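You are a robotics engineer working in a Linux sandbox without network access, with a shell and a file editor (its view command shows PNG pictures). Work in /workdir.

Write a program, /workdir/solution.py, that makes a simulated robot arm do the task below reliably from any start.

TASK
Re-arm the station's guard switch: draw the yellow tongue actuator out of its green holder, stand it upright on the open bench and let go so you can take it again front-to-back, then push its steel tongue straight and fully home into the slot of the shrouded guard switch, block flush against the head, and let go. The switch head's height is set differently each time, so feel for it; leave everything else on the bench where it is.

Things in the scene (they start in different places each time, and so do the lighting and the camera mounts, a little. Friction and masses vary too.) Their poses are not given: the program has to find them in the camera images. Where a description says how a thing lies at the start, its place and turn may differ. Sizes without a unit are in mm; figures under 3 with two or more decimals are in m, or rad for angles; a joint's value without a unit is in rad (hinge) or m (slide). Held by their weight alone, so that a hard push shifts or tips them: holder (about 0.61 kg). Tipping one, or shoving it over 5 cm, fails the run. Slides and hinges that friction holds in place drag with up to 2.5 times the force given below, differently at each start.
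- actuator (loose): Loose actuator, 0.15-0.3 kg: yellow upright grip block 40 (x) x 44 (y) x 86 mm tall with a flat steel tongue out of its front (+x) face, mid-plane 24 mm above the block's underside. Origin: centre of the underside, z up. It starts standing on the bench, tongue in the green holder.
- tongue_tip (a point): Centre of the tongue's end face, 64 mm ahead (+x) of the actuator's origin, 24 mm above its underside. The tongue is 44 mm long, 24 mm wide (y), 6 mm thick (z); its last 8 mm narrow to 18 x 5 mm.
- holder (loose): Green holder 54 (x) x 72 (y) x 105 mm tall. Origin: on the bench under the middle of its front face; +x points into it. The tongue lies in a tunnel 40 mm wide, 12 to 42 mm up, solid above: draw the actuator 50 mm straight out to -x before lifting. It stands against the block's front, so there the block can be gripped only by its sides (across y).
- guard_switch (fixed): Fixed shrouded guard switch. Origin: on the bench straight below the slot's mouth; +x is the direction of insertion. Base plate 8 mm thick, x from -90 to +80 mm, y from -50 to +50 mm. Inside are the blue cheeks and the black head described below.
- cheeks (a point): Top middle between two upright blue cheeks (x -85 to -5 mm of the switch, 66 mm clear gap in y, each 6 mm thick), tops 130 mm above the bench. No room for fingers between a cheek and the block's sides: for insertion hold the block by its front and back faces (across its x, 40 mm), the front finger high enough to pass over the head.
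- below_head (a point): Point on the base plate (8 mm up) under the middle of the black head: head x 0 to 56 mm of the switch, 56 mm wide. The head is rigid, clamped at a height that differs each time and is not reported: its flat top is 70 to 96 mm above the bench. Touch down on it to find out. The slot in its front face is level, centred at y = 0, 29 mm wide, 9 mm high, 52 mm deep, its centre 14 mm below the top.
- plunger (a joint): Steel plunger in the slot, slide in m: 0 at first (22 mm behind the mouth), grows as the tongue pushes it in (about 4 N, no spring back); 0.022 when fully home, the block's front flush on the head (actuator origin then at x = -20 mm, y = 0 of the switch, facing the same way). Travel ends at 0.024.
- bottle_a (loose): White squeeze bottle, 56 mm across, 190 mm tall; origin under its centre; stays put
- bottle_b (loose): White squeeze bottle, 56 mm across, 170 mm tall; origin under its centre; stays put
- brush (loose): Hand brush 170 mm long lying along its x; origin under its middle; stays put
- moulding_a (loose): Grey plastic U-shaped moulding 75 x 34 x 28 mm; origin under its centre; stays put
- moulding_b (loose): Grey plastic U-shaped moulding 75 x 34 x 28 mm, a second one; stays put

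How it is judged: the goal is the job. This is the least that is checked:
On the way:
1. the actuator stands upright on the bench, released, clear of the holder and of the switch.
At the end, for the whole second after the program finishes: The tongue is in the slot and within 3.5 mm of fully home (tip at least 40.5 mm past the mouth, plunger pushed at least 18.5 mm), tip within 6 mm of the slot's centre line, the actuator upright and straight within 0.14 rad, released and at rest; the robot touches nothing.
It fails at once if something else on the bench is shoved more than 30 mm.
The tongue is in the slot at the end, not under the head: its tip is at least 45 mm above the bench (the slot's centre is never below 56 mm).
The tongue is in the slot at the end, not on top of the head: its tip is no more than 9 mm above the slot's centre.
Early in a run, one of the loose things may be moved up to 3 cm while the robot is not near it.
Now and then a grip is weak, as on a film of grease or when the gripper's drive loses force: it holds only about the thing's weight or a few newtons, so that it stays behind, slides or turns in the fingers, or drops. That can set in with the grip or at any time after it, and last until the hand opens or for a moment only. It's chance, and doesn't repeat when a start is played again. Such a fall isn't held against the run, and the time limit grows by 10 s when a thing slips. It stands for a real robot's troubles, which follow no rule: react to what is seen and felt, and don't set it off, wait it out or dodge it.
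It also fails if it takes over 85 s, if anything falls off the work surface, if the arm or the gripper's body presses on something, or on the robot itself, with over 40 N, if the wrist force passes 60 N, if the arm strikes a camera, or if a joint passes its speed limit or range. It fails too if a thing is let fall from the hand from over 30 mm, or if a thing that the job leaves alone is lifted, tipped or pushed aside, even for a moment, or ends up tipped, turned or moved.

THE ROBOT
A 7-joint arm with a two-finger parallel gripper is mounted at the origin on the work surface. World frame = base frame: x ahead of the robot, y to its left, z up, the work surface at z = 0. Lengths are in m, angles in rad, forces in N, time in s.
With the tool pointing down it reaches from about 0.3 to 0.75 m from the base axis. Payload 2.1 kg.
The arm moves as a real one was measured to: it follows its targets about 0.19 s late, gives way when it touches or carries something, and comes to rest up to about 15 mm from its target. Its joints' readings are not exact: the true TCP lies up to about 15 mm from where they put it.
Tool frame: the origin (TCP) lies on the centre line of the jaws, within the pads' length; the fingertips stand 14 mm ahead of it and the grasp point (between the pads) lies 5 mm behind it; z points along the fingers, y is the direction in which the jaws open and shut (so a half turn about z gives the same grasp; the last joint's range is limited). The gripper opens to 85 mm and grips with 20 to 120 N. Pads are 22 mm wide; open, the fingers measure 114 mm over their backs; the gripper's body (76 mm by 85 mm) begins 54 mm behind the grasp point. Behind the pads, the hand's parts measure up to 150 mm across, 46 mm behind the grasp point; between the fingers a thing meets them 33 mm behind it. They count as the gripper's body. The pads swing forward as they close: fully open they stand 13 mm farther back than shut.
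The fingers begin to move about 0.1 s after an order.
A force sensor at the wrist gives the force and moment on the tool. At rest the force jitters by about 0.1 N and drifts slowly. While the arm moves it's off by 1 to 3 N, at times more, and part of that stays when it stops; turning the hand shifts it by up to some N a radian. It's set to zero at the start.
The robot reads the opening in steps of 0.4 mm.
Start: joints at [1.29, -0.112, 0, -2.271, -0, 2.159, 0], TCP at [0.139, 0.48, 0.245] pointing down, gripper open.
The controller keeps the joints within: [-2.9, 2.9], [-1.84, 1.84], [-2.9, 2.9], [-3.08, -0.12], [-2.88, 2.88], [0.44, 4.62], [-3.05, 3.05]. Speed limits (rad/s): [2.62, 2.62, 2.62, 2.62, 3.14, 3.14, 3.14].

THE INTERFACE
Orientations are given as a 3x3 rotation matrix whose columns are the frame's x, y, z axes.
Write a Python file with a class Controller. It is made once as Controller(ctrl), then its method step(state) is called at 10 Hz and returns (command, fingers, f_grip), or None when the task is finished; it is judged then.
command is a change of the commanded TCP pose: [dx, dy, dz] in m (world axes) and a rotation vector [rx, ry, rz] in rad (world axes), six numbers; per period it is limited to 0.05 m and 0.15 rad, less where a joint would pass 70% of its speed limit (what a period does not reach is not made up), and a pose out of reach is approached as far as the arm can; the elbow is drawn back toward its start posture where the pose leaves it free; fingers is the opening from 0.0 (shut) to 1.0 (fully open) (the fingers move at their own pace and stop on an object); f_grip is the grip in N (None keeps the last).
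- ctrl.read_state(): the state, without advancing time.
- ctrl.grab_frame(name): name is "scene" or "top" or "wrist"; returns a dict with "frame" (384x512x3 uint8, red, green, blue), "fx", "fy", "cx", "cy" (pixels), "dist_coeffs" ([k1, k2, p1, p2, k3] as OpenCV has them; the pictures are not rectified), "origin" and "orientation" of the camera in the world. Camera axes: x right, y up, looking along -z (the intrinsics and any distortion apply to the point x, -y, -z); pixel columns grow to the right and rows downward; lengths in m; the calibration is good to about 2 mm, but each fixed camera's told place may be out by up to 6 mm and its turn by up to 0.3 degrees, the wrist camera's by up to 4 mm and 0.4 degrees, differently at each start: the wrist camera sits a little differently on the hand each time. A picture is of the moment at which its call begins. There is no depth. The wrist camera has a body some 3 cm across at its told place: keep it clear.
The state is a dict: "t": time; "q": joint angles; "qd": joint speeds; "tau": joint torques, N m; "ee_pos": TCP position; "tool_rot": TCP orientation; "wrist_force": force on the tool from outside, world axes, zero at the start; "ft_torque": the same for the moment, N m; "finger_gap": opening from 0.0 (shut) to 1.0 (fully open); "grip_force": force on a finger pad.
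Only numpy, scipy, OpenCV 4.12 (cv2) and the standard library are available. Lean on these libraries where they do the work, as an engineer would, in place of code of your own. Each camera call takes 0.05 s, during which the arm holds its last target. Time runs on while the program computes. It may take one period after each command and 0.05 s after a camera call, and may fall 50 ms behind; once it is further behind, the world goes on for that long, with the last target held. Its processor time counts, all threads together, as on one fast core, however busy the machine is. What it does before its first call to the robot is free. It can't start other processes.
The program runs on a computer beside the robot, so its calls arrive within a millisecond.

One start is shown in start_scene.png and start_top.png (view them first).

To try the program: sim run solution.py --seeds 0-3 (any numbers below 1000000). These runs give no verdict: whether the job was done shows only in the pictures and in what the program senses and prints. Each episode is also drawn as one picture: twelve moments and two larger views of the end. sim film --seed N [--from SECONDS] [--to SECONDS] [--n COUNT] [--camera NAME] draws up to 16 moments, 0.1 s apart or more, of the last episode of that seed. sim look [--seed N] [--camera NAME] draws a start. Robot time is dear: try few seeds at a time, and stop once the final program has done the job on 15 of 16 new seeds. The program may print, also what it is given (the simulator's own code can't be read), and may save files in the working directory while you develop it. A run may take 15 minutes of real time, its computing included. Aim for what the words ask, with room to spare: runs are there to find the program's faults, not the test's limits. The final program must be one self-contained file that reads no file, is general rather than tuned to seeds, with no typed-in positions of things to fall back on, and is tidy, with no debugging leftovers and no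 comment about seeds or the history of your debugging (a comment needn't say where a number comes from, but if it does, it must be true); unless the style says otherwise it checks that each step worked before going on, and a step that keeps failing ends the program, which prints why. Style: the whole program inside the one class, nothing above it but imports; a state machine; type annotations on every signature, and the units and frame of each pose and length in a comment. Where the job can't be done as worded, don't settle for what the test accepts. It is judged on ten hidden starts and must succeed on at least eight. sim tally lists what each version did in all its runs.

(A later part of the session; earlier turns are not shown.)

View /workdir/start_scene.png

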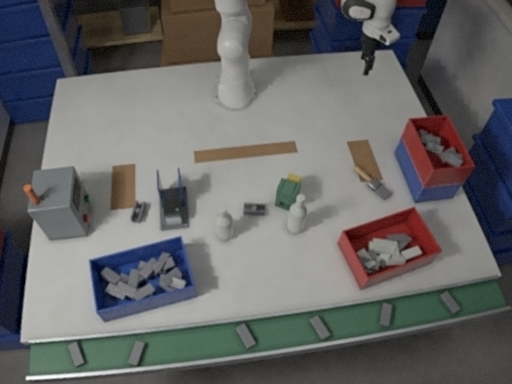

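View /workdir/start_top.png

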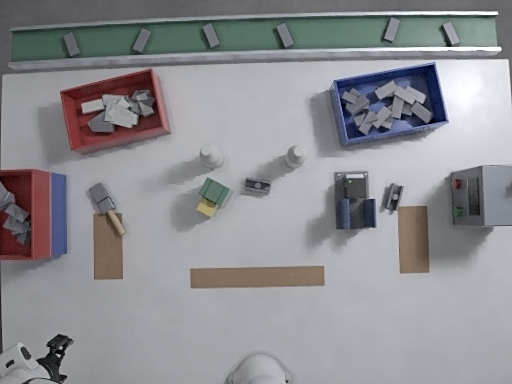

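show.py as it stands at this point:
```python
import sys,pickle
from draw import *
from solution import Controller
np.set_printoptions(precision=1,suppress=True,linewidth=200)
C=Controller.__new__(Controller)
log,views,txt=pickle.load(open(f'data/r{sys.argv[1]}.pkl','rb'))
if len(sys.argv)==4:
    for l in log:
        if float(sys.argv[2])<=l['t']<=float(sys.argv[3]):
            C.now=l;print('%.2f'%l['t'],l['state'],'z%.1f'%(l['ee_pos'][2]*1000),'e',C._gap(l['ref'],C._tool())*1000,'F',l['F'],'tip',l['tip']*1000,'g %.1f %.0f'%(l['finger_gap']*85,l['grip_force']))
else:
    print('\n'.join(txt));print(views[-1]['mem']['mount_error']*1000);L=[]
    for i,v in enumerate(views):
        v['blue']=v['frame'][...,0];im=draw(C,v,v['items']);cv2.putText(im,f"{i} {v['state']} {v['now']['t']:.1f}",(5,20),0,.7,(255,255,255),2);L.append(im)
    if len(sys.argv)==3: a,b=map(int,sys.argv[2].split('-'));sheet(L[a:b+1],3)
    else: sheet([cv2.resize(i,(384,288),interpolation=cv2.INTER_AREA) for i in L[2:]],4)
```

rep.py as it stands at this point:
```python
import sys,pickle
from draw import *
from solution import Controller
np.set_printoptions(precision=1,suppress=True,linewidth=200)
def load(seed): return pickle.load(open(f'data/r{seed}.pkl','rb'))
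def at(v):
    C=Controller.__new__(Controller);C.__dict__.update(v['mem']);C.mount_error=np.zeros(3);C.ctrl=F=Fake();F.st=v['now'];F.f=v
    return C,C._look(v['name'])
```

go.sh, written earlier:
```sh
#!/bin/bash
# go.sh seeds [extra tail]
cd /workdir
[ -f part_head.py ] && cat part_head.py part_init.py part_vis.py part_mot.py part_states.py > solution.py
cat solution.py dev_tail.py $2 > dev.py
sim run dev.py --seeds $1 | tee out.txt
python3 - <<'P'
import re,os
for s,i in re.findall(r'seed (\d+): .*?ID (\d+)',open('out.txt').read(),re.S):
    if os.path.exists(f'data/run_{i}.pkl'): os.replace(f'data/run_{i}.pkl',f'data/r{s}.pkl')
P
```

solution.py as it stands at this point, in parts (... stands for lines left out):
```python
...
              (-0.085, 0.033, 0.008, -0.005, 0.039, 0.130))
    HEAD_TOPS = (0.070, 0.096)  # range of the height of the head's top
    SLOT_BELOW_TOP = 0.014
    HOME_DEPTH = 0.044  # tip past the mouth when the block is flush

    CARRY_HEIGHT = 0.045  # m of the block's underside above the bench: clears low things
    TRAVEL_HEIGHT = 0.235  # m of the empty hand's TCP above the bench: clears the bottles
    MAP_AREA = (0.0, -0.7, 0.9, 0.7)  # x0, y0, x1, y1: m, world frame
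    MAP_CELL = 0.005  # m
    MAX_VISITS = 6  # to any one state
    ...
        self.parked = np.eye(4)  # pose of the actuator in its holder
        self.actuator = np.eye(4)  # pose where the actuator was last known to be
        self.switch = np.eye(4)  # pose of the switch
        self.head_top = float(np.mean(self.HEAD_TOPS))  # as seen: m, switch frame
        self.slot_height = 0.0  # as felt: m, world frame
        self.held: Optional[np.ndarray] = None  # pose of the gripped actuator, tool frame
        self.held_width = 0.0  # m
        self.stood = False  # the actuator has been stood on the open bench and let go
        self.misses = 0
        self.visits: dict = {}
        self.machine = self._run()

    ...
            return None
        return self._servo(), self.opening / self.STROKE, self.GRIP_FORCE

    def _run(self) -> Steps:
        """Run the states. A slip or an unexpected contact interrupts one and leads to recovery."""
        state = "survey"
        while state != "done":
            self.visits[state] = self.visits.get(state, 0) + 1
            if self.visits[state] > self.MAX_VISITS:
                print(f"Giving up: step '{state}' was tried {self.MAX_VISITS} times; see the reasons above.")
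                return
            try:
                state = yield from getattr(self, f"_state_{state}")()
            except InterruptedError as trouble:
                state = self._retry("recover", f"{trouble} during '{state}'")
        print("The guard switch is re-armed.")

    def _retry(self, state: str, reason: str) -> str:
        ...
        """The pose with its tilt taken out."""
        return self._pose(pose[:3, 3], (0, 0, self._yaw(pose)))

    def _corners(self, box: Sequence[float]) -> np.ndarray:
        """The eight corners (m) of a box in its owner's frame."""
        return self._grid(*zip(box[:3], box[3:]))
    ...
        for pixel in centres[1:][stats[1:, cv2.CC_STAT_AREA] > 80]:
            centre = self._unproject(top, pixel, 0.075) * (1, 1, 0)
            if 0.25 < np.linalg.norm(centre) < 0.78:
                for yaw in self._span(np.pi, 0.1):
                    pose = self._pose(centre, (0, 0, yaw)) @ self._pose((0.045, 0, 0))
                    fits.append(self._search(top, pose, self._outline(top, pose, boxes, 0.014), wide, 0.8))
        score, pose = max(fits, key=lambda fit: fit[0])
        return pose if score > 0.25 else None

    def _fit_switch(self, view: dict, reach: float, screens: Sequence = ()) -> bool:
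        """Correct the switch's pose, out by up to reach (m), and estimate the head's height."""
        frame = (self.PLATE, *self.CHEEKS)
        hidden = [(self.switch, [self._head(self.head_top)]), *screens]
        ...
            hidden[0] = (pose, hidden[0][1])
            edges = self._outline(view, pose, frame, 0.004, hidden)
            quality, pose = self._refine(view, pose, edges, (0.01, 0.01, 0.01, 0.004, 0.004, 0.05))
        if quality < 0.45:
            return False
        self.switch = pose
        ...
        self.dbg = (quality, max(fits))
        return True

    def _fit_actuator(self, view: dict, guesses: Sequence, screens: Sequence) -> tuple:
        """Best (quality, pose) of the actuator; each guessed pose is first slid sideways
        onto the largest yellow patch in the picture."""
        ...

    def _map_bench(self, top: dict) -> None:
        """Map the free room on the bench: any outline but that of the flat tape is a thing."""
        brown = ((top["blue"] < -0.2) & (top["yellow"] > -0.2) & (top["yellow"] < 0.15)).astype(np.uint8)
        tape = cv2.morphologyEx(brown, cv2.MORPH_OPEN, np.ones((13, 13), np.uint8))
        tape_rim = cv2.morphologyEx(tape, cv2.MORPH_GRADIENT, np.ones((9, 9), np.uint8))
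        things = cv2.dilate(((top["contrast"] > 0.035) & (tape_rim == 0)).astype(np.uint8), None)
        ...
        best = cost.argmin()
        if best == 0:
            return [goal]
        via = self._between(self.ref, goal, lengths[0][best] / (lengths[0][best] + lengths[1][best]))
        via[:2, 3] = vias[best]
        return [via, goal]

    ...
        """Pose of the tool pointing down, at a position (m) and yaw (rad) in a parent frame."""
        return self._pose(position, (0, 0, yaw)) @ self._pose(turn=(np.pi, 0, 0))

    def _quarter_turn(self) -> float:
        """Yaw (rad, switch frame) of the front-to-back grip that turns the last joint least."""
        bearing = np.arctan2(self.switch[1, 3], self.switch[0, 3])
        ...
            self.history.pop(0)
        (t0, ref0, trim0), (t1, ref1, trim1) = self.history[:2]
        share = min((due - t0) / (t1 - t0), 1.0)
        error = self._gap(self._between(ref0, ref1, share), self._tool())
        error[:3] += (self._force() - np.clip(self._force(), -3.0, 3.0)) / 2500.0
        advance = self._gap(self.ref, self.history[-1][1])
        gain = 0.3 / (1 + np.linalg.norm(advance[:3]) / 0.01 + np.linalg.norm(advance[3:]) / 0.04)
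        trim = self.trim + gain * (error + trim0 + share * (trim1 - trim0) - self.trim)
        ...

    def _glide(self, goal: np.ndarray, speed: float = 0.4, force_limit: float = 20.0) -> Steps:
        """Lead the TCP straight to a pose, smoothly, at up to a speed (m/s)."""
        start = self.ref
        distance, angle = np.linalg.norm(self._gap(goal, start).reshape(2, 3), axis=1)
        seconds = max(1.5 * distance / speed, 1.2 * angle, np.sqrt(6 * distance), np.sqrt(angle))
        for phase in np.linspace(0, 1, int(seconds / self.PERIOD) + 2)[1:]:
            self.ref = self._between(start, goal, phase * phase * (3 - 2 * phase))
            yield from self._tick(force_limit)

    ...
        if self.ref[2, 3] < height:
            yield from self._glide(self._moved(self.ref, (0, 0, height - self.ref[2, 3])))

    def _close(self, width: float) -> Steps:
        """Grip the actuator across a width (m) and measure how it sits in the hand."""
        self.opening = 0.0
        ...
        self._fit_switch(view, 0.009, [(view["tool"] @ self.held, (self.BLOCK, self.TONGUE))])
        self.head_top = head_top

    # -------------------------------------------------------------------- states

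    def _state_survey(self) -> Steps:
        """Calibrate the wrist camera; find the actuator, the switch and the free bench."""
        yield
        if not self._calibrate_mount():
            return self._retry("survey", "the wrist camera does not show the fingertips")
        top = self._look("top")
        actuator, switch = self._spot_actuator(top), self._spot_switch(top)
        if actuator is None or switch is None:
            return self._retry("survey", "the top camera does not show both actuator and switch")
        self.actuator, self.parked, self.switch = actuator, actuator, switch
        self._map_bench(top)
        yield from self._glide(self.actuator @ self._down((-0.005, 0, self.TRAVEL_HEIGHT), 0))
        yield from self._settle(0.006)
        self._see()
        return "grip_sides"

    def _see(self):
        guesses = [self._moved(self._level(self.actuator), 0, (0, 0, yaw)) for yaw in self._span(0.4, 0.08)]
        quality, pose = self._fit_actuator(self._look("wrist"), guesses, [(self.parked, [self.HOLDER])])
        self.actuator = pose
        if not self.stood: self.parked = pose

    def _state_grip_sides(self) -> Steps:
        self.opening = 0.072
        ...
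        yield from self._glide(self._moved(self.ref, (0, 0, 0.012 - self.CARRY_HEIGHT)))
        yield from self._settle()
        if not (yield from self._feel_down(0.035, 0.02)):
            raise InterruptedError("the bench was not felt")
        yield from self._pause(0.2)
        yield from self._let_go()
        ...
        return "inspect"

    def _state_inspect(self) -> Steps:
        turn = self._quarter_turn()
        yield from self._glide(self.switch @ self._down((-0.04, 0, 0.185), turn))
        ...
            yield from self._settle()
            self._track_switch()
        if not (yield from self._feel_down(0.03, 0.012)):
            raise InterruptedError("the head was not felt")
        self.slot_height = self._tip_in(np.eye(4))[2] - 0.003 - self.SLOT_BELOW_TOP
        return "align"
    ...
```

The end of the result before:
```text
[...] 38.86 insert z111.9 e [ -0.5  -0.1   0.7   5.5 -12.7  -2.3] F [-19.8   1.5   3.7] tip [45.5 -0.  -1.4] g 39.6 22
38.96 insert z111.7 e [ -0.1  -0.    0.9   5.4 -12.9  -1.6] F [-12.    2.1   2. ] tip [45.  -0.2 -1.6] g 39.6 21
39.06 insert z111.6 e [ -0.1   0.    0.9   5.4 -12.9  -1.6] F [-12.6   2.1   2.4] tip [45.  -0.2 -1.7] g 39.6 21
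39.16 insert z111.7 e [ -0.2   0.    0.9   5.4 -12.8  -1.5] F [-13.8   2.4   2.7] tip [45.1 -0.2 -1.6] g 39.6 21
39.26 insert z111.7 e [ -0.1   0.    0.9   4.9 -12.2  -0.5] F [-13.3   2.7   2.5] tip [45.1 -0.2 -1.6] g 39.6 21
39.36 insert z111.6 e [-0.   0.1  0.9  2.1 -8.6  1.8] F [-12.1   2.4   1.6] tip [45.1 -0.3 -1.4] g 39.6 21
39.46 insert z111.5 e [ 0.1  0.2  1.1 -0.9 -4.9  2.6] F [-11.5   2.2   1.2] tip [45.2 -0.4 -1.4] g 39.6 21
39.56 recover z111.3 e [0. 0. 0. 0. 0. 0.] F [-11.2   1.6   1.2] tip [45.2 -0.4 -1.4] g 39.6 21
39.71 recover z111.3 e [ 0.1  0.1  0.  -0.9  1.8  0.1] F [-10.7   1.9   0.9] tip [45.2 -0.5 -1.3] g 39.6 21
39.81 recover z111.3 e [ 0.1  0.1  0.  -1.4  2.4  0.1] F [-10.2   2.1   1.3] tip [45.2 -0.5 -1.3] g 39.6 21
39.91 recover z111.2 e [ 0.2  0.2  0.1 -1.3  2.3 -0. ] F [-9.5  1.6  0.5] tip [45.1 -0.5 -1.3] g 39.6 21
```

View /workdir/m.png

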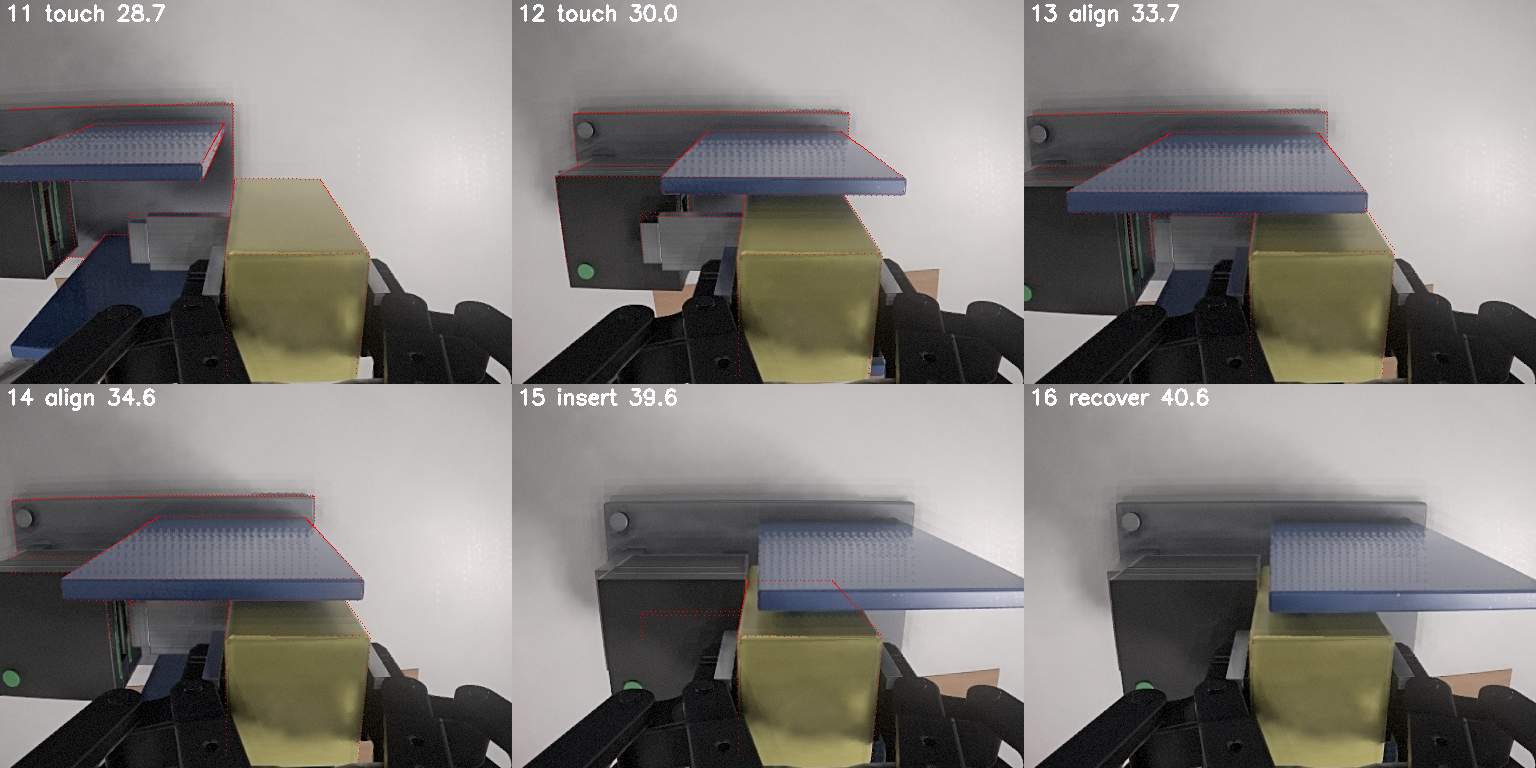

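```bash
cd /workdir; python3 show.py 1 24.6 26; python3 show.py 0 22 23; python3 show.py 0 30.5 31.5; python3 - <<'E'
from rep import *
L=[]
for i in range(14):
    d=pickle.load(open(f'data/s{i}.pkl','rb'));F=Fake();F.st=d['st'];F.f=d['top'];C=Controller(F)
    top=C._look('top');a=C._spot_actuator(top);C.switch=C._spot_switch(top);C._map_bench(top)
    im=top['frame'][...,::-1].copy()
    ys,xs=np.nonzero(C.clearance==0);P=np.c_[xs*.005,ys*.005-.7,0*xs]
    for p in C._project(top,P).round().astype(int): cv2.circle(im,tuple(p),0,(0,0,255))
    C.ref=a@C._pose((-.066,0,0));pts=[C.ref];sp=C._pose((*C._open_spot(),0));pts+=C._route(sp);C.ref=sp;pts+=C._route(C.switch@C._pose((-.17,0,0)))
    cv2.polylines(im,[C._project(top,np.array(pts)[:,:3,3]).astype(np.int32)],False,(0,255,0),2);cv2.circle(im,tuple(C._project(top,sp[:3,3]).astype(int)),6,(255,0,0),-1)
    L.append(im[100:,64:448])
sheet(L,4)
E
```

View /workdir/m.png

```text
24.66 grip_ends z65.0 e [-0.9 -0.4  0.  -1.4  0.9  1.5] F [0. 0. 0.] tip [0. 0. 0.] g 69.2 0
24.76 grip_ends z65.2 e [-0.9  0.1 -0.2 -1.7  1.2  2.5] F [0.2 0.1 0.1] tip [0. 0. 0.] g 69.2 0
24.86 grip_ends z65.3 e [-0.7  0.2 -0.4 -2.   1.3  2.4] F [ 0.1 -0.1  0.5] tip [0. 0. 0.] g 56.1 0
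24.96 grip_ends z65.3 e [-0.4  0.1 -0.3 -2.   1.2  1.7] F [-2.4  0.3  4.6] tip [0. 0. 0.] g 41.1 2
25.06 grip_ends z66.0 e [-0.5 -0.4 -1.  -3.2  2.3  0.7] F [ 0.   0.1 -1.8] tip [0. 0. 0.] g 38.8 90
25.16 carry z65.7 e [ 0.  -0.   2.6 -2.6  1.6  0.4] F [ 0.2 -0.1 -1.6] tip [-149.3  -90.    28.5] g 38.8 90
25.31 carry z65.4 e [ 0.2  0.1 11.2 -2.2  0.9  0.4] F [ 0.5 -0.1  0.6] tip [-149.5  -90.2   28.2] g 39.6 23
25.41 carry z65.5 e [ 0.2  0.1 22.  -2.2  0.7  0.5] F [ 0.3  0.1 -1.5] tip [-149.5  -90.2   28.2] g 39.6 22
25.51 carry z66.6 e [ 0.8  0.8 31.8  2.1 -3.5  0.8] F [ 0.2  0.2 -2.8] tip [-150.2  -91.1   29.1] g 39.6 22
25.61 carry z71.3 e [ 1.   0.9 35.4  7.4 -8.4  0.6] F [ 0.1  0.  -2.3] tip [-150.4  -91.5   33.5] g 39.6 22
25.71 carry z80.1 e [  0.3   0.1  29.9  10.2 -10.4   0.5] F [ 0.7 -0.8 -2.4] tip [-149.7  -90.6   42.2] g 39.6 22
25.81 carry z90.9 e [ 0.1  3.3 20.2  8.4 -8.2 -0.7] F [-0.2  0.6 -1.7] tip [-148.6  -89.2   53.1] g 39.6 22
25.91 carry z101.1 e [ 1.5 13.3 12.8  3.2 -3.4 -3.3] F [ 0.6  0.  -1.3] tip [-147.6  -88.    63.6] g 39.6 22
22.07 grip_ends z68.3 e [-2.1  0.2  0.3 -1.4 -2.8  0.6] F [-0.  -0.2  0.1] tip [0. 0. 0.] g 68.8 0
22.18 grip_ends z68.4 e [-2.4  0.4  0.2  0.3  0.7  0.5] F [-0.2 -0.  -0.4] tip [0. 0. 0.] g 55.7 0
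22.27 grip_ends z68.5 e [-1.7  0.4  0.2  0.8  1.3  0.3] F [-1.5 -0.5  0.7] tip [0. 0. 0.] g 40.7 1
22.38 grip_ends z69.4 e [-1.4  0.4 -0.7  1.3  3.8  0.3] F [ 0.2  0.4 -1.9] tip [0. 0. 0.] g 38.8 90
22.48 carry z68.8 e [-0.1  0.2  3.2  1.   2.1  0. ] F [ 0.3 -0.  -1.9] tip [-21.3 188.2  29.8] g 38.8 90
22.62 carry z68.8 e [ 0.1  0.1 11.6  0.7  2.  -0. ] F [ 0.4 -0.3 -0.9] tip [-21.4 188.3  29.8] g 38.8 90
22.73 carry z68.8 e [ 0.1 -0.  22.4  0.5  2.  -0. ] F [-0.  -0.2 -2.5] tip [-21.4 188.4  29.9] g 38.8 90
22.82 carry z70.0 e [ 0.9 -0.3 32.   0.1 -1.3 -0.3] F [ 0.1  0.8 -3.3] tip [-22.3 188.8  30.9] g 38.8 90
22.93 carry z74.8 e [ 1.7 -0.4 35.6 -0.2 -8.6 -0.8] F [-0.7  0.6 -2.5] tip [-23.4 188.9  35.2] g 38.8 90
30.52 touch z130.9 e [ 1.3 -0.7 -5.4 -1.8 -3.4  0. ] F [ 0.2 -0.5  0.6] tip [12.1 -3.7 87.7] g 38.8 90
30.62 touch z129.2 e [ 1.1 -0.6 -4.9 -1.4 -2.8  0. ] F [-0.1 -0.7  0.3] tip [12.4 -3.8 86.1] g 38.8 90
30.73 touch z127.6 e [ 0.9 -0.5 -4.5 -1.1 -2.4  0.1] F [-0.1 -0.2  0.5] tip [12.6 -4.  84.5] g 38.8 90
30.82 touch z126.0 e [ 0.6 -0.5 -4.2 -1.2 -2.   0.3] F [ 0.2 -0.3  0.6] tip [12.8 -4.  83. ] g 38.8 90
30.93 touch z124.7 e [ 0.4 -0.5 -4.  -1.4 -1.6  0.6] F [ 0.1 -0.5  0.8] tip [13.1 -4.  81.6] g 38.8 90
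31.02 touch z124.0 e [-0.1 -0.3 -4.5 -0.8  0.2  1. ] F [ 0.4 -0.4  0.6] tip [13.7 -4.3 81. ] g 38.8 90
31.12 touch z123.9 e [-0.5 -0.2 -5.6 -0.   1.5  0.9] F [-0.4 -0.2  2.8] tip [14.1 -4.5 81. ] g 38.8 90
31.23 align z123.8 e [-1.6  1.4  2.7 -0.7  3.5  6. ] F [-0.1 -0.   3.2] tip [14.2 -3.6 16.9] g 38.8 90
31.32 align z123.7 e [-2.6  3.   5.4 -1.5  5.2 11.3] F [-0.2 -0.2  3.2] tip [14.4 -3.8 16.9] g 38.8 91
31.43 align z123.8 e [-3.9  2.6  5.3 -1.4  5.5 10.1] F [ 0.1 -0.8  0.5] tip [14.6 -3.5 17. ] g 38.8 90
```

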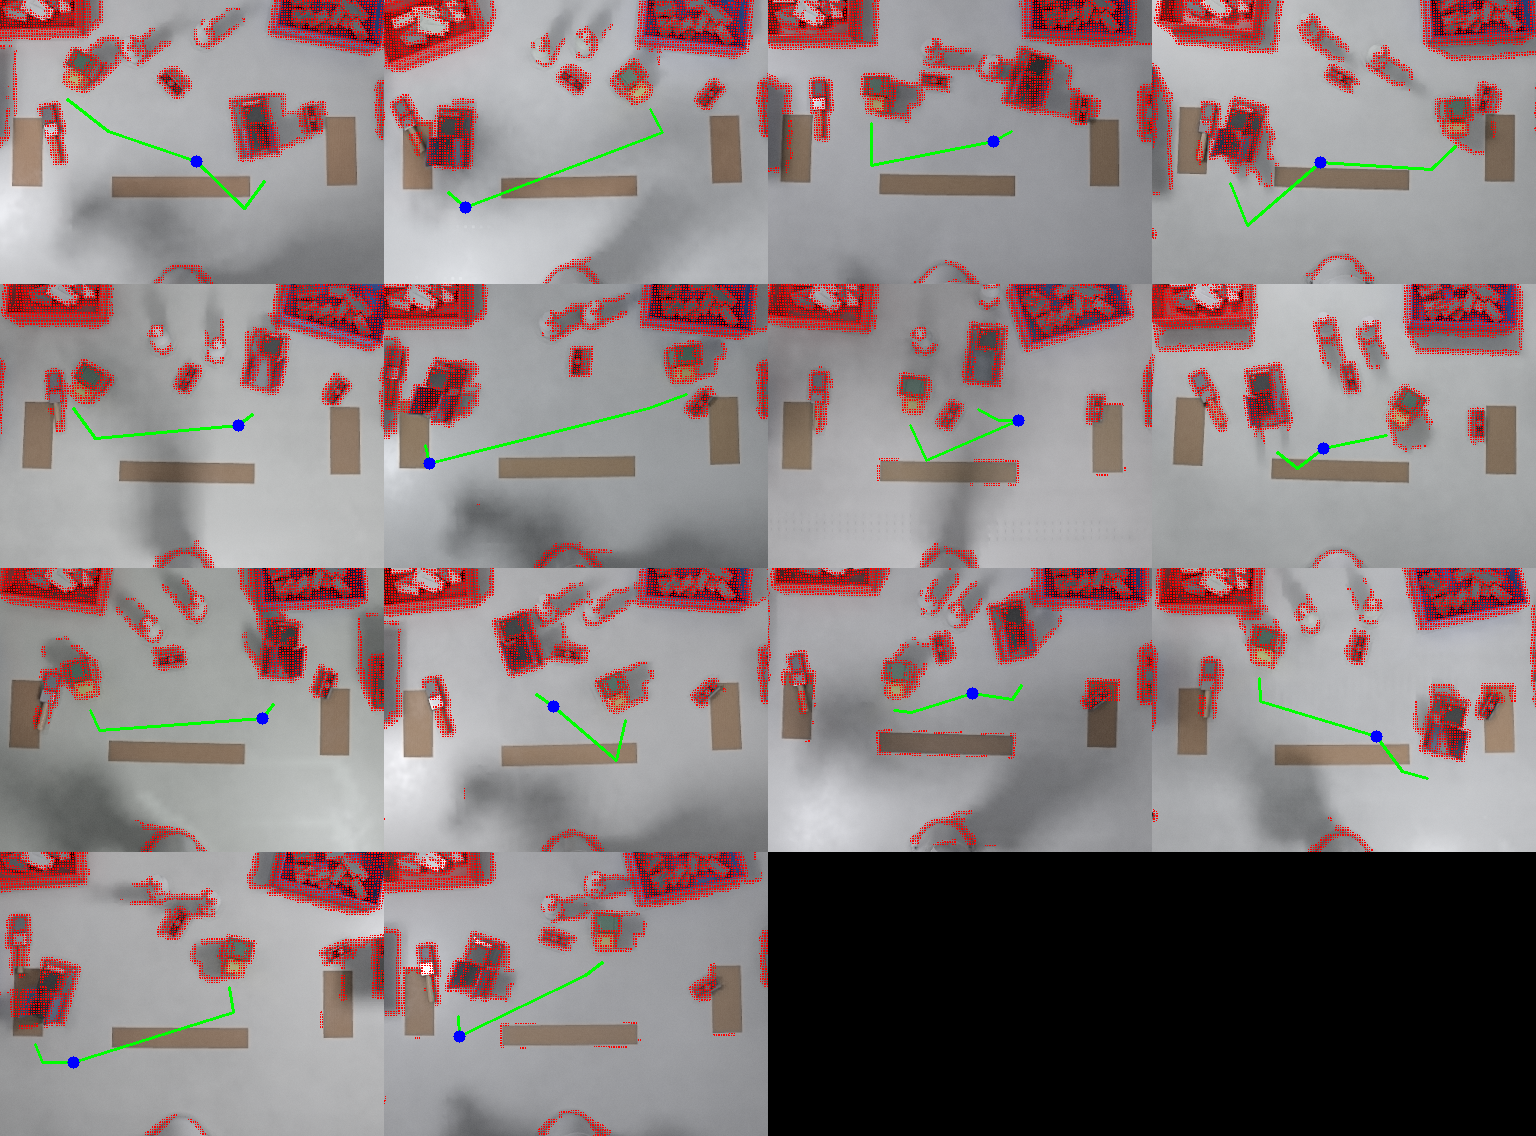

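```bash
cd /workdir; cat > part_states.py <<'E'
    # -------------------------------------------------------------------- states

    def _state_survey(self) -> Steps:
        """Calibrate the wrist camera; find the actuator, the switch and the free bench."""
        yield
        if not self._calibrate_mount():
            return self._retry("survey", "the wrist camera does not show the fingertips")
        top = self._look("top")
        parked, switch = self._spot_parked(top), self._spot_switch(top)
        if parked is None or switch is None:
            return self._retry("survey", "the top camera does not show both actuator and switch")
        self.actuator, self.parked, self.switch = parked, parked, switch
        self._map_bench(top)
        return "approach"

    def _state_approach(self) -> Steps:
        """Hover over the holder and find the actuator with the wrist camera."""
        yield from self._glide(self._over_block((0, 0, self.TRAVEL_HEIGHT), 0.0))
        yield from self._settle(0.006)
        if not self._see_actuator(self._turned(self.actuator, 0.5)):
            return self._retry("locate", "the actuator is not where the top camera saw it")
        self.parked = self._level(self.actuator)
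        return "grip_sides"

    def _state_grip_sides(self) -> Steps:
        """Grip the block across its y, a little behind its middle to stay off the holder."""
        yield from self._take(lambda: self._over_block((-0.005, 0, 0.069), 0.0))
        return "draw"

    def _state_draw(self) -> Steps:
        """Draw the tongue straight out of the holder, just skimming the bench."""
        drawn = -(np.linalg.inv(self.parked) @ self.actuator)[0, 3]
        if 0.066 > drawn > -0.03:
            pull = self.parked[:3, :3] @ (drawn - 0.066, 0, 0.003)
            yield from self._glide(self._moved(self.ref, pull), 0.08, force_limit=12.0)
            yield from self._settle(0.004)
        self._check_grip()
        return "stand"

    def _state_stand(self) -> Steps:
        """Stand the actuator on the open bench, facing the way the switch does, and let go."""
        spot = (*self._open_spot(), self.parked[2, 3] + self.CARRY_HEIGHT)
        yield from self._carry_to(self._pose(spot, (0, 0, self._yaw(self.switch))))
        if not (yield from self._set_down()):
            raise InterruptedError("the bench was not felt")
        yield from self._let_go(0.026)
        yield from self._rise(self.LOOK_HEIGHT)
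        self.stood = True
        return "inspect"

    def _state_inspect(self) -> Steps:
        """Measure the switch with the empty hand posed as it will be for the insertion."""
        yield from self._glide(self.switch @ self._down((-0.035, 0, self.LOOK_HEIGHT), self._quarter_turn()))
        yield from self._settle(0.004)
        view = self._look("wrist")
        if not self._fit_switch(view, 0.03):
            return self._retry("inspect", "the wrist camera does not show the switch")
        self.head_top = self._guess_head_top(view)
        self.inspected = True
        return "grip_ends"

    def _state_grip_ends(self) -> Steps:
        """Grip the block front-to-back, high enough for the front finger to clear the head."""
        turn = self._quarter_turn()
        height = 0.075 if self._in_shroud() else 0.067  # the gripper's body must clear the cheeks
        yield from self._glide(self._over_block((0, 0, self.LOOK_HEIGHT), turn))
        yield from self._take(lambda: self._over_block((0, 0, height), turn))
        return "carry"

    def _state_carry(self) -> Steps:
        """Bring the actuator to the open end of the shroud, or clear of the head if inside it."""
        if self._in_shroud():
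            yield from self._rise(self.ref[2, 3] + 0.004)
            yield from self._back_off()
        else:
            yield from self._carry_to(self.switch @ self._pose((self.ENTRANCE, 0, self.head_top - 0.011)))
        return "touch"

    def _state_touch(self) -> Steps:
        """Go in between the cheeks and lower the tongue onto the head to feel its height."""
        above = 0.013 + (self.head_top if self.visits["touch"] == 1 else self.HEAD_TOPS[1])
        for x in (-0.05, 0.014):  # tip, m, switch frame
            yield from self._glide(self._tip_to(self.switch, (x, 0, above)), 0.08, force_limit=12.0)
            yield from self._settle()
            self._track_switch()
        if not (yield from self._feel_down(above - self.HEAD_TOPS[0] + 0.012, 0.012)):
            raise InterruptedError("the head was not felt")
        self._check_grip()
        half_tongue = self.TIP[2] - self.TONGUE[2]
        top = self._tip_in(self.switch)[2] - half_tongue
        if not self.HEAD_TOPS[0] - 0.008 < top < self.HEAD_TOPS[1] + 0.008:
            raise InterruptedError("the touch came at a height the head cannot have")
        self.head_top = top
        self.slot_height = self._tip_in(np.eye(4))[2] - half_tongue - self.SLOT_BELOW_TOP
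        return "align"

    def _state_align(self) -> Steps:
        """Step back off the head and bring the tip down in front of the slot."""
        for point in ((0.012, 0, 0.026), (-0.011, 0, 0.024), (-0.011, 0, 0)):  # m, mouth frame
            yield from self._glide(self._tip_to(self._mouth(), point), 0.04)
        yield from self._settle()
        self._track_switch()
        yield from self._glide(self._tip_to(self._mouth(), (-0.004, 0, 0)), 0.02)
        yield from self._settle(0.001, 1.5)
        self._track_switch()
        return "insert"

    def _state_insert(self) -> Steps:
        """Push the tongue in until the block stops on the head, then ease off the push."""
        self.tare = self.now["wrist_force"].copy()
        mouth = self._mouth()
        for lead in np.arange(min(self._tip_in(mouth)[0], self.HOME_DEPTH), self.HOME_DEPTH + 0.025, 0.0018):
            self.ref = self._tip_to(mouth, (lead, 0, 0))
            yield from self._tick(35.0)
            depth, push = self._tip_in(mouth)[0], -self._force() @ mouth[:3, 0]
            if push > (6.0 if depth < 0.012 else 19.0):  # N: nothing resists before the plunger
                break
        if depth < self.HOME_DEPTH - 0.004:
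            yield from self._back_off()
            return self._retry("touch", f"the tongue stuck {1000 * depth:.0f} mm past the mouth")
        for _ in range(20):
            self.ref = self._tip_to(mouth, (depth - (push - 3.0) / self.CONTACT_STIFFNESS, 0, 0))
            yield from self._tick(35.0)
            push = -self._force() @ mouth[:3, 0]
            if push < 6.0:
                break
        return "release"

    def _state_release(self) -> Steps:
        """Let go, lift the hand clear and see that the actuator has stayed home."""
        yield from self._let_go(0.02)
        yield from self._glide(self._moved(self.ref, (0, 0, 0.07)), 0.1)
        yield from self._settle()
        return "verify"

    def _state_verify(self) -> Steps:
        """Compare the actuator with the switch in one picture."""
        yield
        view = self._look("wrist")
        if not self._fit_switch(view, 0.009, [(self.actuator, [self.BLOCK])]):
            return self._retry("verify", "the wrist camera does not show the switch")
        quality, pose = self._fit_actuator(view, [self.actuator], 0.05)
        if quality < 0.5:
            return self._retry("locate", "the actuator is not seen in the slot")
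        self.actuator = pose
        tip = self._apply(np.linalg.inv(self._mouth()) @ pose, self.TIP)
        if tip[0] < self.HOME_DEPTH - 0.003 or not self._in_slot():
            return self._retry("locate", f"the tip is seen only {1000 * tip[0]:.0f} mm past the mouth")
        print(f"Done: the tip is seen {1000 * tip[0]:.1f} mm past the mouth.")
        return "end"

    def _state_recover(self) -> Steps:
        """Put down whatever is still between the fingers, open the hand and get clear."""
        if np.linalg.norm(self._force()) > 8.0:
            self.ref = self._tool()
        yield from self._pause(0.4)
        if self.held is not None and self._gripping():
            quality, held = self._fit_held(self._look("wrist"), 0.024, 0.6)
            if quality > 0.6:
                self.held = held
            self.actuator = self._tool() @ self.held
            if self._in_shroud():
                yield from self._back_off()
            elif self._room(self.actuator[None, None, :2, 3]).item() < 0.05 and self._lift() > 0.015:
                yield from self._glide(self._moved(self.ref, (*self._open_spot(0.0) - self.ref[:2, 3], 0)), 0.15)
            yield from self._set_down()
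        yield from self._let_go(0.026)
        yield from self._glide(self.ref @ self._pose((0, 0, -0.06)), 0.15)
        return "locate"

    def _state_locate(self) -> Steps:
        """Find the actuator wherever and however it has come to rest, and pick the job up there."""
        yield from self._rise(self.LOOK_HEIGHT)
        place = self._apply(self.actuator, self.MIDDLE)
        for camera in ("wrist", "top", "scene"):
            seen = self._spot_yellow(self._look(camera))
            if seen is not None:
                place = seen
                break
        yaw = self._yaw(self.ref) + (self._twist(self.ref) if self.visits["locate"] % 3 == 0 else 0.0)
        yield from self._glide(self._down((*place[:2], self.LOOK_HEIGHT + 0.01), yaw) @ self._pose((0.03, 0, 0)))
        yield from self._settle(0.004)
        if not self._see_actuator([self.actuator, *self._resting_poses(place)], 0.05):
            return self._retry("locate", "the actuator cannot be made out")
        if self._in_slot():
            return "reseat"
        if self._lean() > 0.3:
            return "raise"
        self.stood = self.stood or self._room(self.actuator[None, None, :2, 3]).item() > 0.1
        if not self.stood:
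            return "grip_sides"
        return "grip_ends" if self.inspected else "inspect"

    def _state_reseat(self) -> Steps:
        """Take hold of an actuator that hangs in the slot short of home."""
        turn = self._quarter_turn()
        yield from self._take(lambda: self._over_block((0, 0, 0.069), turn))
        self.slot_height = self._tip_in(np.eye(4))[2]
        return "insert"

    def _state_raise(self) -> Steps:
        """Stand a toppled actuator up on the open bench, the hand leaning half the turn before
        and half after. Where the hand cannot lean, first lay it down there, across the arm."""
        lean, place = self._lean(), self.actuator[:2, 3]
        heading = float(np.arctan2(self.actuator[1, 2], self.actuator[0, 2]))  # toward its top
        x, y, _ = self._apply(np.linalg.inv(self.switch) @ self.actuator, (0, 0, 0.064))
        if lean > 1.0 and -0.125 < x < 0.1 and abs(y) < 0.08:
            return self._retry("end", "the actuator lies in the shroud, out of the fingers' reach")
        across = np.sin(heading - np.arctan2(place[1], place[0]))
        lane = place + np.linspace(0.08, 0.2, 5)[:, None] * (np.cos(heading), np.sin(heading))
        can_lean = lean < 1.0 or (abs(across) > 0.9 and np.linalg.norm(place) > 0.33
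                                  and (self.visits["raise"] > 1 or self._room(lane[None]).min() > 0.06))
        righting = np.array([np.sin(heading), -np.cos(heading), 0]) * (lean if can_lean else 0.0)
        yaw = min((heading, heading + np.pi), key=lambda a: abs(self._twist(self._down((*place, 0), a))))

        def grip() -> np.ndarray:
            point = self._apply(self.actuator, (0, 0, 0.064)) + (0, 0, 0.007)
            return self._moved(self._down(point, yaw), 0, -righting / 2)

        yield from self._glide(self._moved(grip(), (0, 0, 0.15)))
        yield from self._take(grip)
        if lean < 1.0:
            yield from self._glide(self._moved(self.ref, (0, 0, 0.015), righting))
        else:
            spot = self._open_spot(0.0, 0.16)
            swing = np.arctan2(spot[1], spot[0]) + np.copysign(np.pi / 2, across) - heading
            goal = self._moved(self.ref, (*spot - self.ref[:2, 3], self.CARRY_HEIGHT + 0.02), (0, 0, swing))
            yield from self._carry_to(goal @ self.held)
            yield from self._glide(self._moved(self.ref, 0, self._apply(self._pose(turn=(0, 0, swing)), righting)))
        yield from self._settle(0.004)
        yield from self._set_down()
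        yield from self._let_go(0.026)
        yield from self._glide(self.ref @ self._pose((0, 0, -0.06)), 0.15)
        return "locate"
E
python3 - <<'E'
import re
def sub(s,a,b):
    assert a in s,a
    return s.replace(a,b)
def meth(s,name,new):
    m=re.search(r'    def %s\(.*?(?=\n    (?:def |@|# --)|\Z)'%name,s,re.S);assert m,name
    return s[:m.start()]+new.strip('\n')+'\n'+s[m.end():]
s=''.join(open(f'/workdir/part_{n}.py').read() for n in('head','init','vis','mot','states'))
s=sub(s,"    HOME_DEPTH =","    ENTRANCE = -0.17  # x of the actuator's origin when its tip is just short of the plate\n    HOME_DEPTH =")
s=sub(s,"    MAP_AREA =","    LOOK_HEIGHT = 0.2  # m of the empty hand's TCP above the bench near the switch\n    MAP_AREA =")
s=sub(s,"    PERIOD =","    CONTACT_STIFFNESS = 2500.0  # N/m with which the TCP is made to resist a contact\n    PERIOD =")
s=sub(s,"        self.misses = 0\n","        self.inspected = False  # the wrist camera has measured the switch\n        self.state = \"survey\"\n")
s=sub(s,"# as seen: m, switch frame","# m, switch frame")
s=meth(s,'_run','''
    def _run(self) -> Steps:
        """Run the states. A slip or an unexpected contact interrupts one and leads to recovery."""
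        while self.state != "end":
            self.visits[self.state] = self.visits.get(self.state, 0) + 1
            if self.visits[self.state] > self.MAX_VISITS:
                print(f"Giving up: '{self.state}' was tried {self.MAX_VISITS} times, for the reasons above.")
                return
            try:
                self.state = yield from getattr(self, f"_state_{self.state}")()
            except InterruptedError as trouble:
                self.state = self._retry("recover", f"{trouble} during '{self.state}'")
''')
s=meth(s,'_spot_actuator','''
    def _spot_yellow(self, view: dict) -> Optional[np.ndarray]:
        """World point (m) on the bench below the yellowest patch of a picture, if any."""
        yellow = cv2.blur(np.clip(view["yellow"], 0, 0.4), (11, 11))
        _, strength, _, (column, row) = cv2.minMaxLoc(yellow)
        if strength < 0.15:
            return None
        _, labels, _, centres = cv2.connectedComponentsWithStats((yellow > 0.6 * strength).astype(np.uint8))
        return self._unproject(view, centres[labels[row, column]], 0.06) * (1, 1, 0)

    def _spot_parked(self, top: dict) -> Optional[np.ndarray]:
        """Rough pose of the actuator in the top view: it points at the green beside it."""
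        centre = self._spot_yellow(top)
        if centre is None:
            return None
        lid = self._grid((0.026, 0.047, 0.068), self._span(0.03, 0.015), [self.HOLDER[5]])
        poses = self._turned(self._pose(centre), np.pi)
        pixels = self._project(top, np.array([self._apply(pose, lid) for pose in poses]))
        return poses[self._sample(top["green"], pixels).sum(1).argmax()]
''')
s=sub(s,'''    def _corners(''','''    def _turned(self, pose: np.ndarray, reach: float) -> list:
        """Copies of a pose turned about the vertical by up to an angle (rad) either way."""
        return [self._moved(pose, 0, (0, 0, yaw)) for yaw in self._span(reach, 0.1)]

    def _corners(''')
s=sub(s,'''                for yaw in self._span(np.pi, 0.1):
                    pose = self._pose(centre, (0, 0, yaw)) @ self._pose((0.045, 0, 0))
''','''                for middle in self._turned(self._pose(centre), np.pi):
                    pose = middle @ self._pose((0.045, 0, 0))
''')
s=sub(s,"out by up to reach (m), and estimate the head's height.","which may be out by up to a reach (m); say if it fitted.")
a=s.index("        if quality < 0.45:");b=s.index("    def _fit_actuator")
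s=s[:a]+'''        if quality > 0.55:
            self.switch = pose
        return quality > 0.55

    def _guess_head_top(self, view: dict) -> float:
        """Height (m, switch frame) at which the head's rim best fits the picture."""
        fits = []
        for top in np.linspace(*self.HEAD_TOPS, 27):
            edges = self._outline(view, self.switch, [self._head(top)], 0.003, [(self.switch, self.CHEEKS)])
            rim = edges[edges[:, 2] > top - 1e-6]
            fits.append((self._search(view, self.switch, rim, np.zeros((1, 3)), 1.5)[0], float(top)))
        return max(fits)[1]

    def _fixtures(self) -> list:
        """(pose, boxes) of what may hide the actuator, grown to allow for their poses' errors."""
        grown = np.repeat((-0.004, 0.004), 3)
        return [(self.parked, [self.HOLDER]), (self.switch, [*(self.CHEEKS + grown), self._head(self.head_top)])]

    def _resting_poses(self, place: np.ndarray) -> list:
        """Poses of the actuator at a world place (m): upright, on its tip, back or either side."""
        corners = np.vstack([self._corners(self.BLOCK), self._corners(self.TONGUE)])
        poses = []
        for turn in ((0, 0, 0), (0, 0.45, 0), (0, -np.pi / 2, 0), (np.pi / 2, 0, 0), (-np.pi / 2, 0, 0)):
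            pose = self._pose(turn=turn) @ self._pose(np.negative(self.MIDDLE))
            middle = (*place[:2], self.parked[2, 3] - self._apply(pose, corners)[:, 2].min())
            poses += [spun @ pose for spun in self._turned(self._pose(middle), np.pi)]
        return poses

'''+s[b:]
s=meth(s,'_fit_actuator','''
    def _fit_actuator(self, view: dict, guesses: Sequence, tilt: float) -> tuple:
        """Best (quality, pose) of the actuator. Each guessed pose, whose tilt may be out by an
        angle (rad), is first slid sideways onto the largest yellow patch in the picture."""
        _, _, stats, centres = cv2.connectedComponentsWithStats((view["yellow"] > 0.15).astype(np.uint8))
        areas = stats[1:, cv2.CC_STAT_AREA]
        if areas.max(initial=0) < 600:
            return 0.0, guesses[0]
        boxes, screens, rough, fine = (self.BLOCK, self.TONGUE), self._fixtures(), [], []
        shifts = self._grid(self._span(0.01, 0.0025), self._span(0.01, 0.0025), self._span(0.01, 0.01))
        for guess in guesses:
            pixels = self._project(view, self._apply(guess, self._corners(self.BLOCK)))
            shape = cv2.moments(cv2.convexHull(pixels.astype(np.float32)))
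            expected = np.array([shape["m10"], shape["m01"]]) / shape["m00"]
            height = self._apply(guess, self.MIDDLE)[2] + 0.01
            slide = self._unproject(view, centres[1 + areas.argmax()], height) - self._unproject(view, expected, height)
            # A partly hidden block's patch is off centre, so the first guess is also tried unslid.
            for pose in [self._moved(guess, slide)] + [guess] * (guess is guesses[0]):
                rough.append(self._search(view, pose, self._outline(view, pose, boxes, 0.008, screens), shifts, 2.0))
        for _, pose in sorted(rough, key=lambda fit: -fit[0])[:2 + len(guesses) // 50]:
            for _ in range(2):
                edges = self._outline(view, pose, boxes, 0.003, screens)
                quality, pose = self._refine(view, pose, edges, np.r_[[0.01] * 3, tilt + 0.1 * np.abs(pose[2, :3])])
            fine.append((self._search(view, pose, edges, np.zeros((1, 3)), 1.0)[0], quality, pose))
        return max(fine, key=lambda fit: fit[0])[1:]

    def _see_actuator(self, guesses: Sequence, tilt: float = 0.004) -> bool:
        """Update the pose of the resting actuator from the wrist camera; say if it fitted."""
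        quality, pose = self._fit_actuator(self._look("wrist"), guesses, tilt)
        if quality > 0.55:
            self.actuator = pose
        return quality > 0.55
''')
s=meth(s,'_fit_held','''
    def _fit_held(self, view: dict, slide: float, swing: float) -> tuple:
        """(quality, pose in the tool frame) of the gripped actuator, which may have slid
        along the pads by up to a length (m) and swung between them by up to an angle (rad)."""
        tool, boxes, screens = view["tool"], (self.BLOCK, self.TONGUE), self._fixtures()
        shifts = self._grid(self._span(slide, 0.001), [0], self._span(slide, 0.002)) @ tool[:3, :3].T
        edges = self._outline(view, tool @ self.held, boxes, 0.006, screens)
        fits = [self._search(view, tool @ self._pose(turn=(0, angle, 0)) @ self.held, edges, shifts, 2.0)
                for angle in self._span(swing, 0.04)]
        pose = max(fits, key=lambda fit: fit[0])[1]
        across = np.abs(self.held[1, :3])  # the jaws' axis in the actuator's frame
        slack = np.r_[0.004 - 0.003 * across, 0.004 + 0.02 * across]
        quality, pose = self._refine(view, pose, self._outline(view, pose, boxes, 0.003, screens), slack)
        return quality, np.linalg.inv(tool) @ pose
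''')
s=sub(s,'''        brown = ((top["blue"] < -0.2) & (top["yellow"] > -0.2) & (top["yellow"] < 0.15)).astype(np.uint8)
''','''        brown = ((top["blue"] < np.median(top["blue"]) - 0.12) & (np.abs(top["yellow"]) < 0.2)).astype(np.uint8)
''')
s=meth(s,'_open_spot','''
    def _open_spot(self, pull: float = 1.5, lane: float = 0.0) -> np.ndarray:
        """World x, y (m) of a roomy place near the hand. Pull weighs its distance from the
        switch; the room must extend a lane (m) to the arm's left and right."""
        places = self._places(0.35 + lane / 4, 0.6)
        sideways = places[:, ::-1] * (1, -1) / np.linalg.norm(places, axis=1, keepdims=True)
        room = self._room(places + np.linspace(-lane, lane, 5)[:, None, None] * sideways).min(0)
        entrance = self._apply(self.switch, (self.ENTRANCE, 0, 0))[:2]
        cost = (np.linalg.norm(places - self.ref[:2, 3], axis=1)
                + pull * np.linalg.norm(places - entrance, axis=1) + 15 * np.maximum(0.115 - room, 0))
        return places[cost.argmin()]
''')
s=meth(s,'_quarter_turn','''
    def _over_block(self, point: Sequence[float], turn: float) -> np.ndarray:
        """TCP pose pointing down at a point (m) and yaw (rad) of the standing actuator's frame."""
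        top = self._level(self.actuator @ self._pose((0, 0, self.BLOCK[5])))
        return top @ self._down(np.subtract(point, (0, 0, self.BLOCK[5])), turn)

    def _twist(self, pose: np.ndarray) -> float:
        """About the last joint's angle (rad) at a TCP pose that points down."""
        return float(np.angle(complex(*pose[:2, 3]) / complex(*pose[:2, 0])))

    def _quarter_turn(self) -> float:
        """Yaw (rad, actuator frame) of the front-to-back grip that turns the last joint least."""
        return min((-np.pi / 2, np.pi / 2), key=lambda turn: max(
            abs(self._twist(pose @ self._pose(turn=(0, 0, turn))))
            for pose in (self.actuator, self.switch @ self._pose((self.ENTRANCE, 0, 0)))))

    def _way(self, goal: np.ndarray) -> np.ndarray:
        """Shift (m) and turn (rad), world axes, from `ref` to a TCP pose: the long way round
        if the short way would run the last joint into its limit."""
        way = self._gap(goal, self.ref)
        slew = np.angle(complex(*goal[:2, 3]) / complex(*self.ref[:2, 3]))
        if abs(slew - self._twist(goal) + self._twist(self.ref) - way[5]) > np.pi:
            way[3:] *= 1 - 2 * np.pi / np.linalg.norm(way[3:])
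        return way

    def _lean(self) -> float:
        """Angle (rad) between the actuator's z axis and the vertical."""
        return float(np.arccos(np.clip(self.actuator[2, 2], -1, 1)))

    def _lift(self) -> float:
        """Height (m) of the held block's lowest corner above the bench or the switch's plate."""
        ground = self.switch[2, 3] + self.PLATE[5] if self._in_shroud() else self.parked[2, 3]
        return float(self._apply(self._tool() @ self.held, self._corners(self.BLOCK))[:, 2].min() - ground)

    def _in_shroud(self) -> bool:
        """Whether the actuator, or just its tongue, is between the cheeks."""
        x, y, _ = self._apply(np.linalg.inv(self.switch) @ self.actuator, self.MIDDLE)
        return bool(-0.15 < x < 0.0 and abs(y) < 0.033)

    def _in_slot(self) -> bool:
        """Whether the actuator's tip is inside the head."""
        x, y, z = self._apply(np.linalg.inv(self._mouth()) @ self.actuator, self.TIP)
        return bool(self._in_shroud() and x > 0.005 and abs(y) < 0.012 and abs(z) < 0.014)
''')
s=sub(s,'''        via = self._between(self.ref, goal, lengths[0][best] / (lengths[0][best] + lengths[1][best]))
''','''        share = lengths[0][best] / (lengths[0][best] + lengths[1][best])
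        via = self._moved(self.ref, *np.split(share * self._way(goal), 2))
''')
s=meth(s,'_between','@@').replace('@@\n\n','')
s=sub(s,'''        error = self._gap(self._between(ref0, ref1, share), self._tool())
        error[:3] += (self._force() - np.clip(self._force(), -3.0, 3.0)) / 2500.0
''','''        error = (1 - share) * self._gap(ref0, self._tool()) + share * self._gap(ref1, self._tool())
        error[:3] += (self._force() - np.clip(self._force(), -3.0, 3.0)) / self.CONTACT_STIFFNESS
''')
s=meth(s,'_tick','''
    def _gripping(self) -> bool:
        """Whether the fingers still stand as far apart as when they took the block."""
        return abs(self.now["finger_gap"] * self.STROKE - self.held_width) < 0.005

    def _tick(self, force_limit: float = 20.0) -> Steps:
        """Let one period pass; interrupt on a failing grip or a force (N) growing past the limit."""
        before = np.linalg.norm(self._force())
        yield
        if self.held is not None:
            if not self._gripping():
                raise InterruptedError("the grip was lost")
            self.actuator = self._tool() @ self.held
            if self.state in ("draw", "stand", "carry") and self.now["grip_force"] < self.GRIP_FORCE / 2:
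                raise InterruptedError("the grip weakened")
        if np.linalg.norm(self._force()) > max(force_limit, before + 0.5):
            raise InterruptedError("the hand met something")
''')
s=sub(s,'''        start = self.ref
        distance, angle = np.linalg.norm(self._gap(goal, start).reshape(2, 3), axis=1)
''','''        start, way = self.ref, self._way(goal)
        distance, angle = np.linalg.norm(way.reshape(2, 3), axis=1)
''')
s=sub(s,"self._between(start, goal, phase * phase * (3 - 2 * phase))","self._moved(start, *np.split(phase * phase * (3 - 2 * phase) * way, 2))")
a=s.index("    def _close(");b=s.index("    # -------------------------------------------------------------------- states")
s=s[:a]+'''    # ------------------------------------------------------------------ handling

    def _take(self, grip: Callable[[], np.ndarray]) -> Steps:
        """Stop short of a grip (the TCP pose for the actuator as last seen), look again, go in and close."""
        self.opening = 0.07
        yield from self._glide(grip() @ self._pose((0, 0, -0.06)))
        yield from self._settle()
        if not self._see_actuator([self.actuator, *self._turned(self.actuator, 0.2)]):
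            raise InterruptedError("the actuator is not below the hand")
        if np.linalg.norm((np.linalg.inv(self.ref) @ grip())[:2, 3]) > 0.005:
            yield from self._glide(grip() @ self._pose((0, 0, -0.06)))
        self.tare = self.now["wrist_force"].copy()
        yield from self._glide(grip(), 0.1, force_limit=10.0)
        yield from self._settle()
        yield from self._close()

    def _close(self) -> Steps:
        """Close the fingers on the block and measure how it sits in the hand."""
        self.opening = 0.0
        yield from self._pause(0.3)
        for _ in range(12):
            before = self.now["finger_gap"]
            yield
            if before - self.now["finger_gap"] < 0.003:
                break
        held = np.linalg.inv(self._tool()) @ self.actuator
        axis = np.abs(held[1, :3]).argmax()
        self.held_width = self.now["finger_gap"] * self.STROKE
        if abs(self.held_width - (self.BLOCK[3 + axis] - self.BLOCK[axis])) > 0.004:
            raise InterruptedError(f"the fingers closed to {1000 * self.held_width:.0f} mm")
        # Closing squares the block to the pads and centres it between them.
        held = self._pose(turn=np.cross(held[:3, axis] * np.sign(held[1, axis]), (0, 1, 0))) @ held
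        self.held = self._moved(held, (0, -held[1, 3], 0))
        quality, self.held = self._fit_held(self._look("wrist"), 0.006, 0.0)
        if quality < 0.5:
            raise InterruptedError("the actuator is not where it should be in the hand")

    def _check_grip(self) -> dict:
        """Interrupt if the block's outline has moved in the wrist view; return that view."""
        view = self._look("wrist")
        quality, held = self._fit_held(view, 0.008, 0.08)
        edges = self._outline(view, view["tool"] @ self.held, [self.BLOCK], 0.004, self._fixtures())
        pixels, normals = self._normals(view, view["tool"] @ self.held, edges)
        moved = ((self._normals(view, view["tool"] @ held, edges)[0] - pixels) * normals).sum(1)
        if quality < 0.45 or np.sqrt(np.mean(moved ** 2)) > 4.5:  # pixels
            raise InterruptedError("the actuator slipped in the fingers")
        return view

    def _track_switch(self) -> None:
        """Check the grip, and correct the switch's pose for the play in the arm's joints."""
        self._fit_switch(self._check_grip(), 0.009, [(self.actuator, (self.BLOCK, self.TONGUE))])

    def _carry_to(self, pose: np.ndarray) -> Steps:
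        """Lift the actuator, see that it came along, and carry it over free bench to a pose."""
        yield from self._glide(self._moved(self.ref, (0, 0, self.CARRY_HEIGHT)), 0.08)
        yield from self._settle(0.006)
        self._check_grip()
        for goal in self._route(pose @ np.linalg.inv(self.held)):
            yield from self._glide(goal, 0.2)
        yield from self._settle(0.003)
        self._check_grip()

    def _back_off(self) -> Steps:
        """Draw the held actuator back along the switch until its tip is clear of the head."""
        overlap = self._tip_in(self.switch)[0] + 0.008
        if overlap > 0:
            self.ref = self._tool()
            yield from self._glide(self._moved(self.ref, -overlap * self.switch[:3, 0]), 0.05, force_limit=35.0)
            yield from self._settle(0.002, 2.0)

    def _set_down(self) -> Steps:
        """Lower the held actuator until it is borne; return whether that was felt."""
        if self._lift() > 0.02:
            yield from self._glide(self._moved(self.ref, (0, 0, 0.018 - self._lift())), 0.08)
            yield from self._settle(0.003)
        return (yield from self._feel_down(max(self._lift(), 0.0) + 0.022, 0.02))

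    def _let_go(self, margin: float) -> Steps:
        """Open the fingers a margin (m) wider than the block."""
        self.held = None
        self.opening = min(max(self.held_width, 0.04) + margin, self.STROKE)
        yield from self._pause(0.3)
        yield from self._settle(0.003)

'''+s[b:]
s=sub(s,"lift the hand clear and see that the actuator has stayed home.","and lift the hand clear.").replace("Let go, and lift","Let go and lift")
open('/workdir/solution.py','w').write(s)
E
mkdir -p old; mv part_*.py old/; sed -i "s/if n=='_state_touch': s.say.*/if n in('_state_touch','_state_inspect'): s.say('head_top',1000*s.head_top)\n            if n=='_state_verify': print('FINAL',s.v6(np.linalg.inv(s._mouth())@s.actuator@s._pose(s.TIP)))/" dev_tail.py; ./go.sh 0-3
```

```text
seed 0: ran (82.17 s, 1.97 s of it while the program computed)
  peaks (forces smoothed over 0.04 s; joint_speed as a share of its limit): {'wrist_N': 20.36, 'joint_speed': 0.3}
  printed:
    ID 02456
    37.7 s: the actuator slipped in the fingers during 'align'; going to 'recover'.
    49.8 s: the actuator slipped in the fingers during 'touch'; going to 'recover'.
    53.4 s: the hand met something during 'recover'; going to 'recover'.
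    Done: the tip is seen 41.3 mm past the mouth.
    FINAL [ 41.3  -2.7   3.2  -9.2 -73.6 -12.8]
seed 1: stopped at 105.01 s: out of time (105.01 s, 4.46 s of it while the program computed)
  peaks (forces smoothed over 0.04 s; joint_speed as a share of its limit): {'wrist_N': 23.52, 'joint_speed': 0.39}
  printed:
    ID 27396
    9.0 s: the grip weakened during 'draw'; going to 'recover'.
    24.9 s: the hand met something during 'stand'; going to 'recover'.
    36.5 s: the grip weakened during 'carry'; going to 'recover'.
    67.0 s: the tip is seen only 38 mm past the mouth; going to 'locate'.
    FINAL [  38.4  -11.7    6.  -140.3   23.3   40.8]
    77.0 s: the tongue stuck 40 mm past the mouth; going to 'touch'.
    96.8 s: the tip is seen only 40 mm past the mouth; going to 'locate'.
    FINAL [ 39.5  -6.3   6.7 -81.  -19.2  30.7]
seed 2: ran (47.41 s, 1.31 s of it while the program computed)
  peaks (forces smoothed over 0.04 s; joint_speed as a share of its limit): {'wrist_N': 21.12, 'joint_speed': 0.36}
  printed:
    ID 41690
    15.4 s: the hand met something during 'stand'; going to 'recover'.
    Done: the tip is seen 41.7 mm past the mouth.
    FINAL [ 41.7  -3.9   0.1 -10.2 -86.4 -12.1]
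seed 3: stopped at 85.00 s: out of time (85.0 s, 3.72 s of it while the program computed)
  peaks (forces smoothed over 0.04 s; joint_speed as a share of its limit): {'wrist_N': 24.2, 'joint_speed': 0.39}
  printed:
    ID 71987
    47.5 s: the tip is seen only 42 mm past the mouth; going to 'locate'.
    FINAL [  42.2  -13.9   12.1 -192.7  -40.1   54.2]
    56.4 s: the tongue stuck 40 mm past the mouth; going to 'touch'.
    57.7 s: the actuator slipped in the fingers during 'touch'; going to 'recover'.
    69.5 s: the actuator is not below the hand during 'grip_ends'; going to 'recover'.
    79.6 s: the actuator is not where it should be in the hand during 'grip_ends'; going to 'recover'.
seed 0 drawn, picture: /workdir/pics/film_24_0.png
seed 1 drawn, picture: /workdir/pics/film_24_1.png
seed 2 drawn, picture: /workdir/pics/film_24_2.png
seed 3 drawn, picture: /workdir/pics/film_24_3.png
4 run
```

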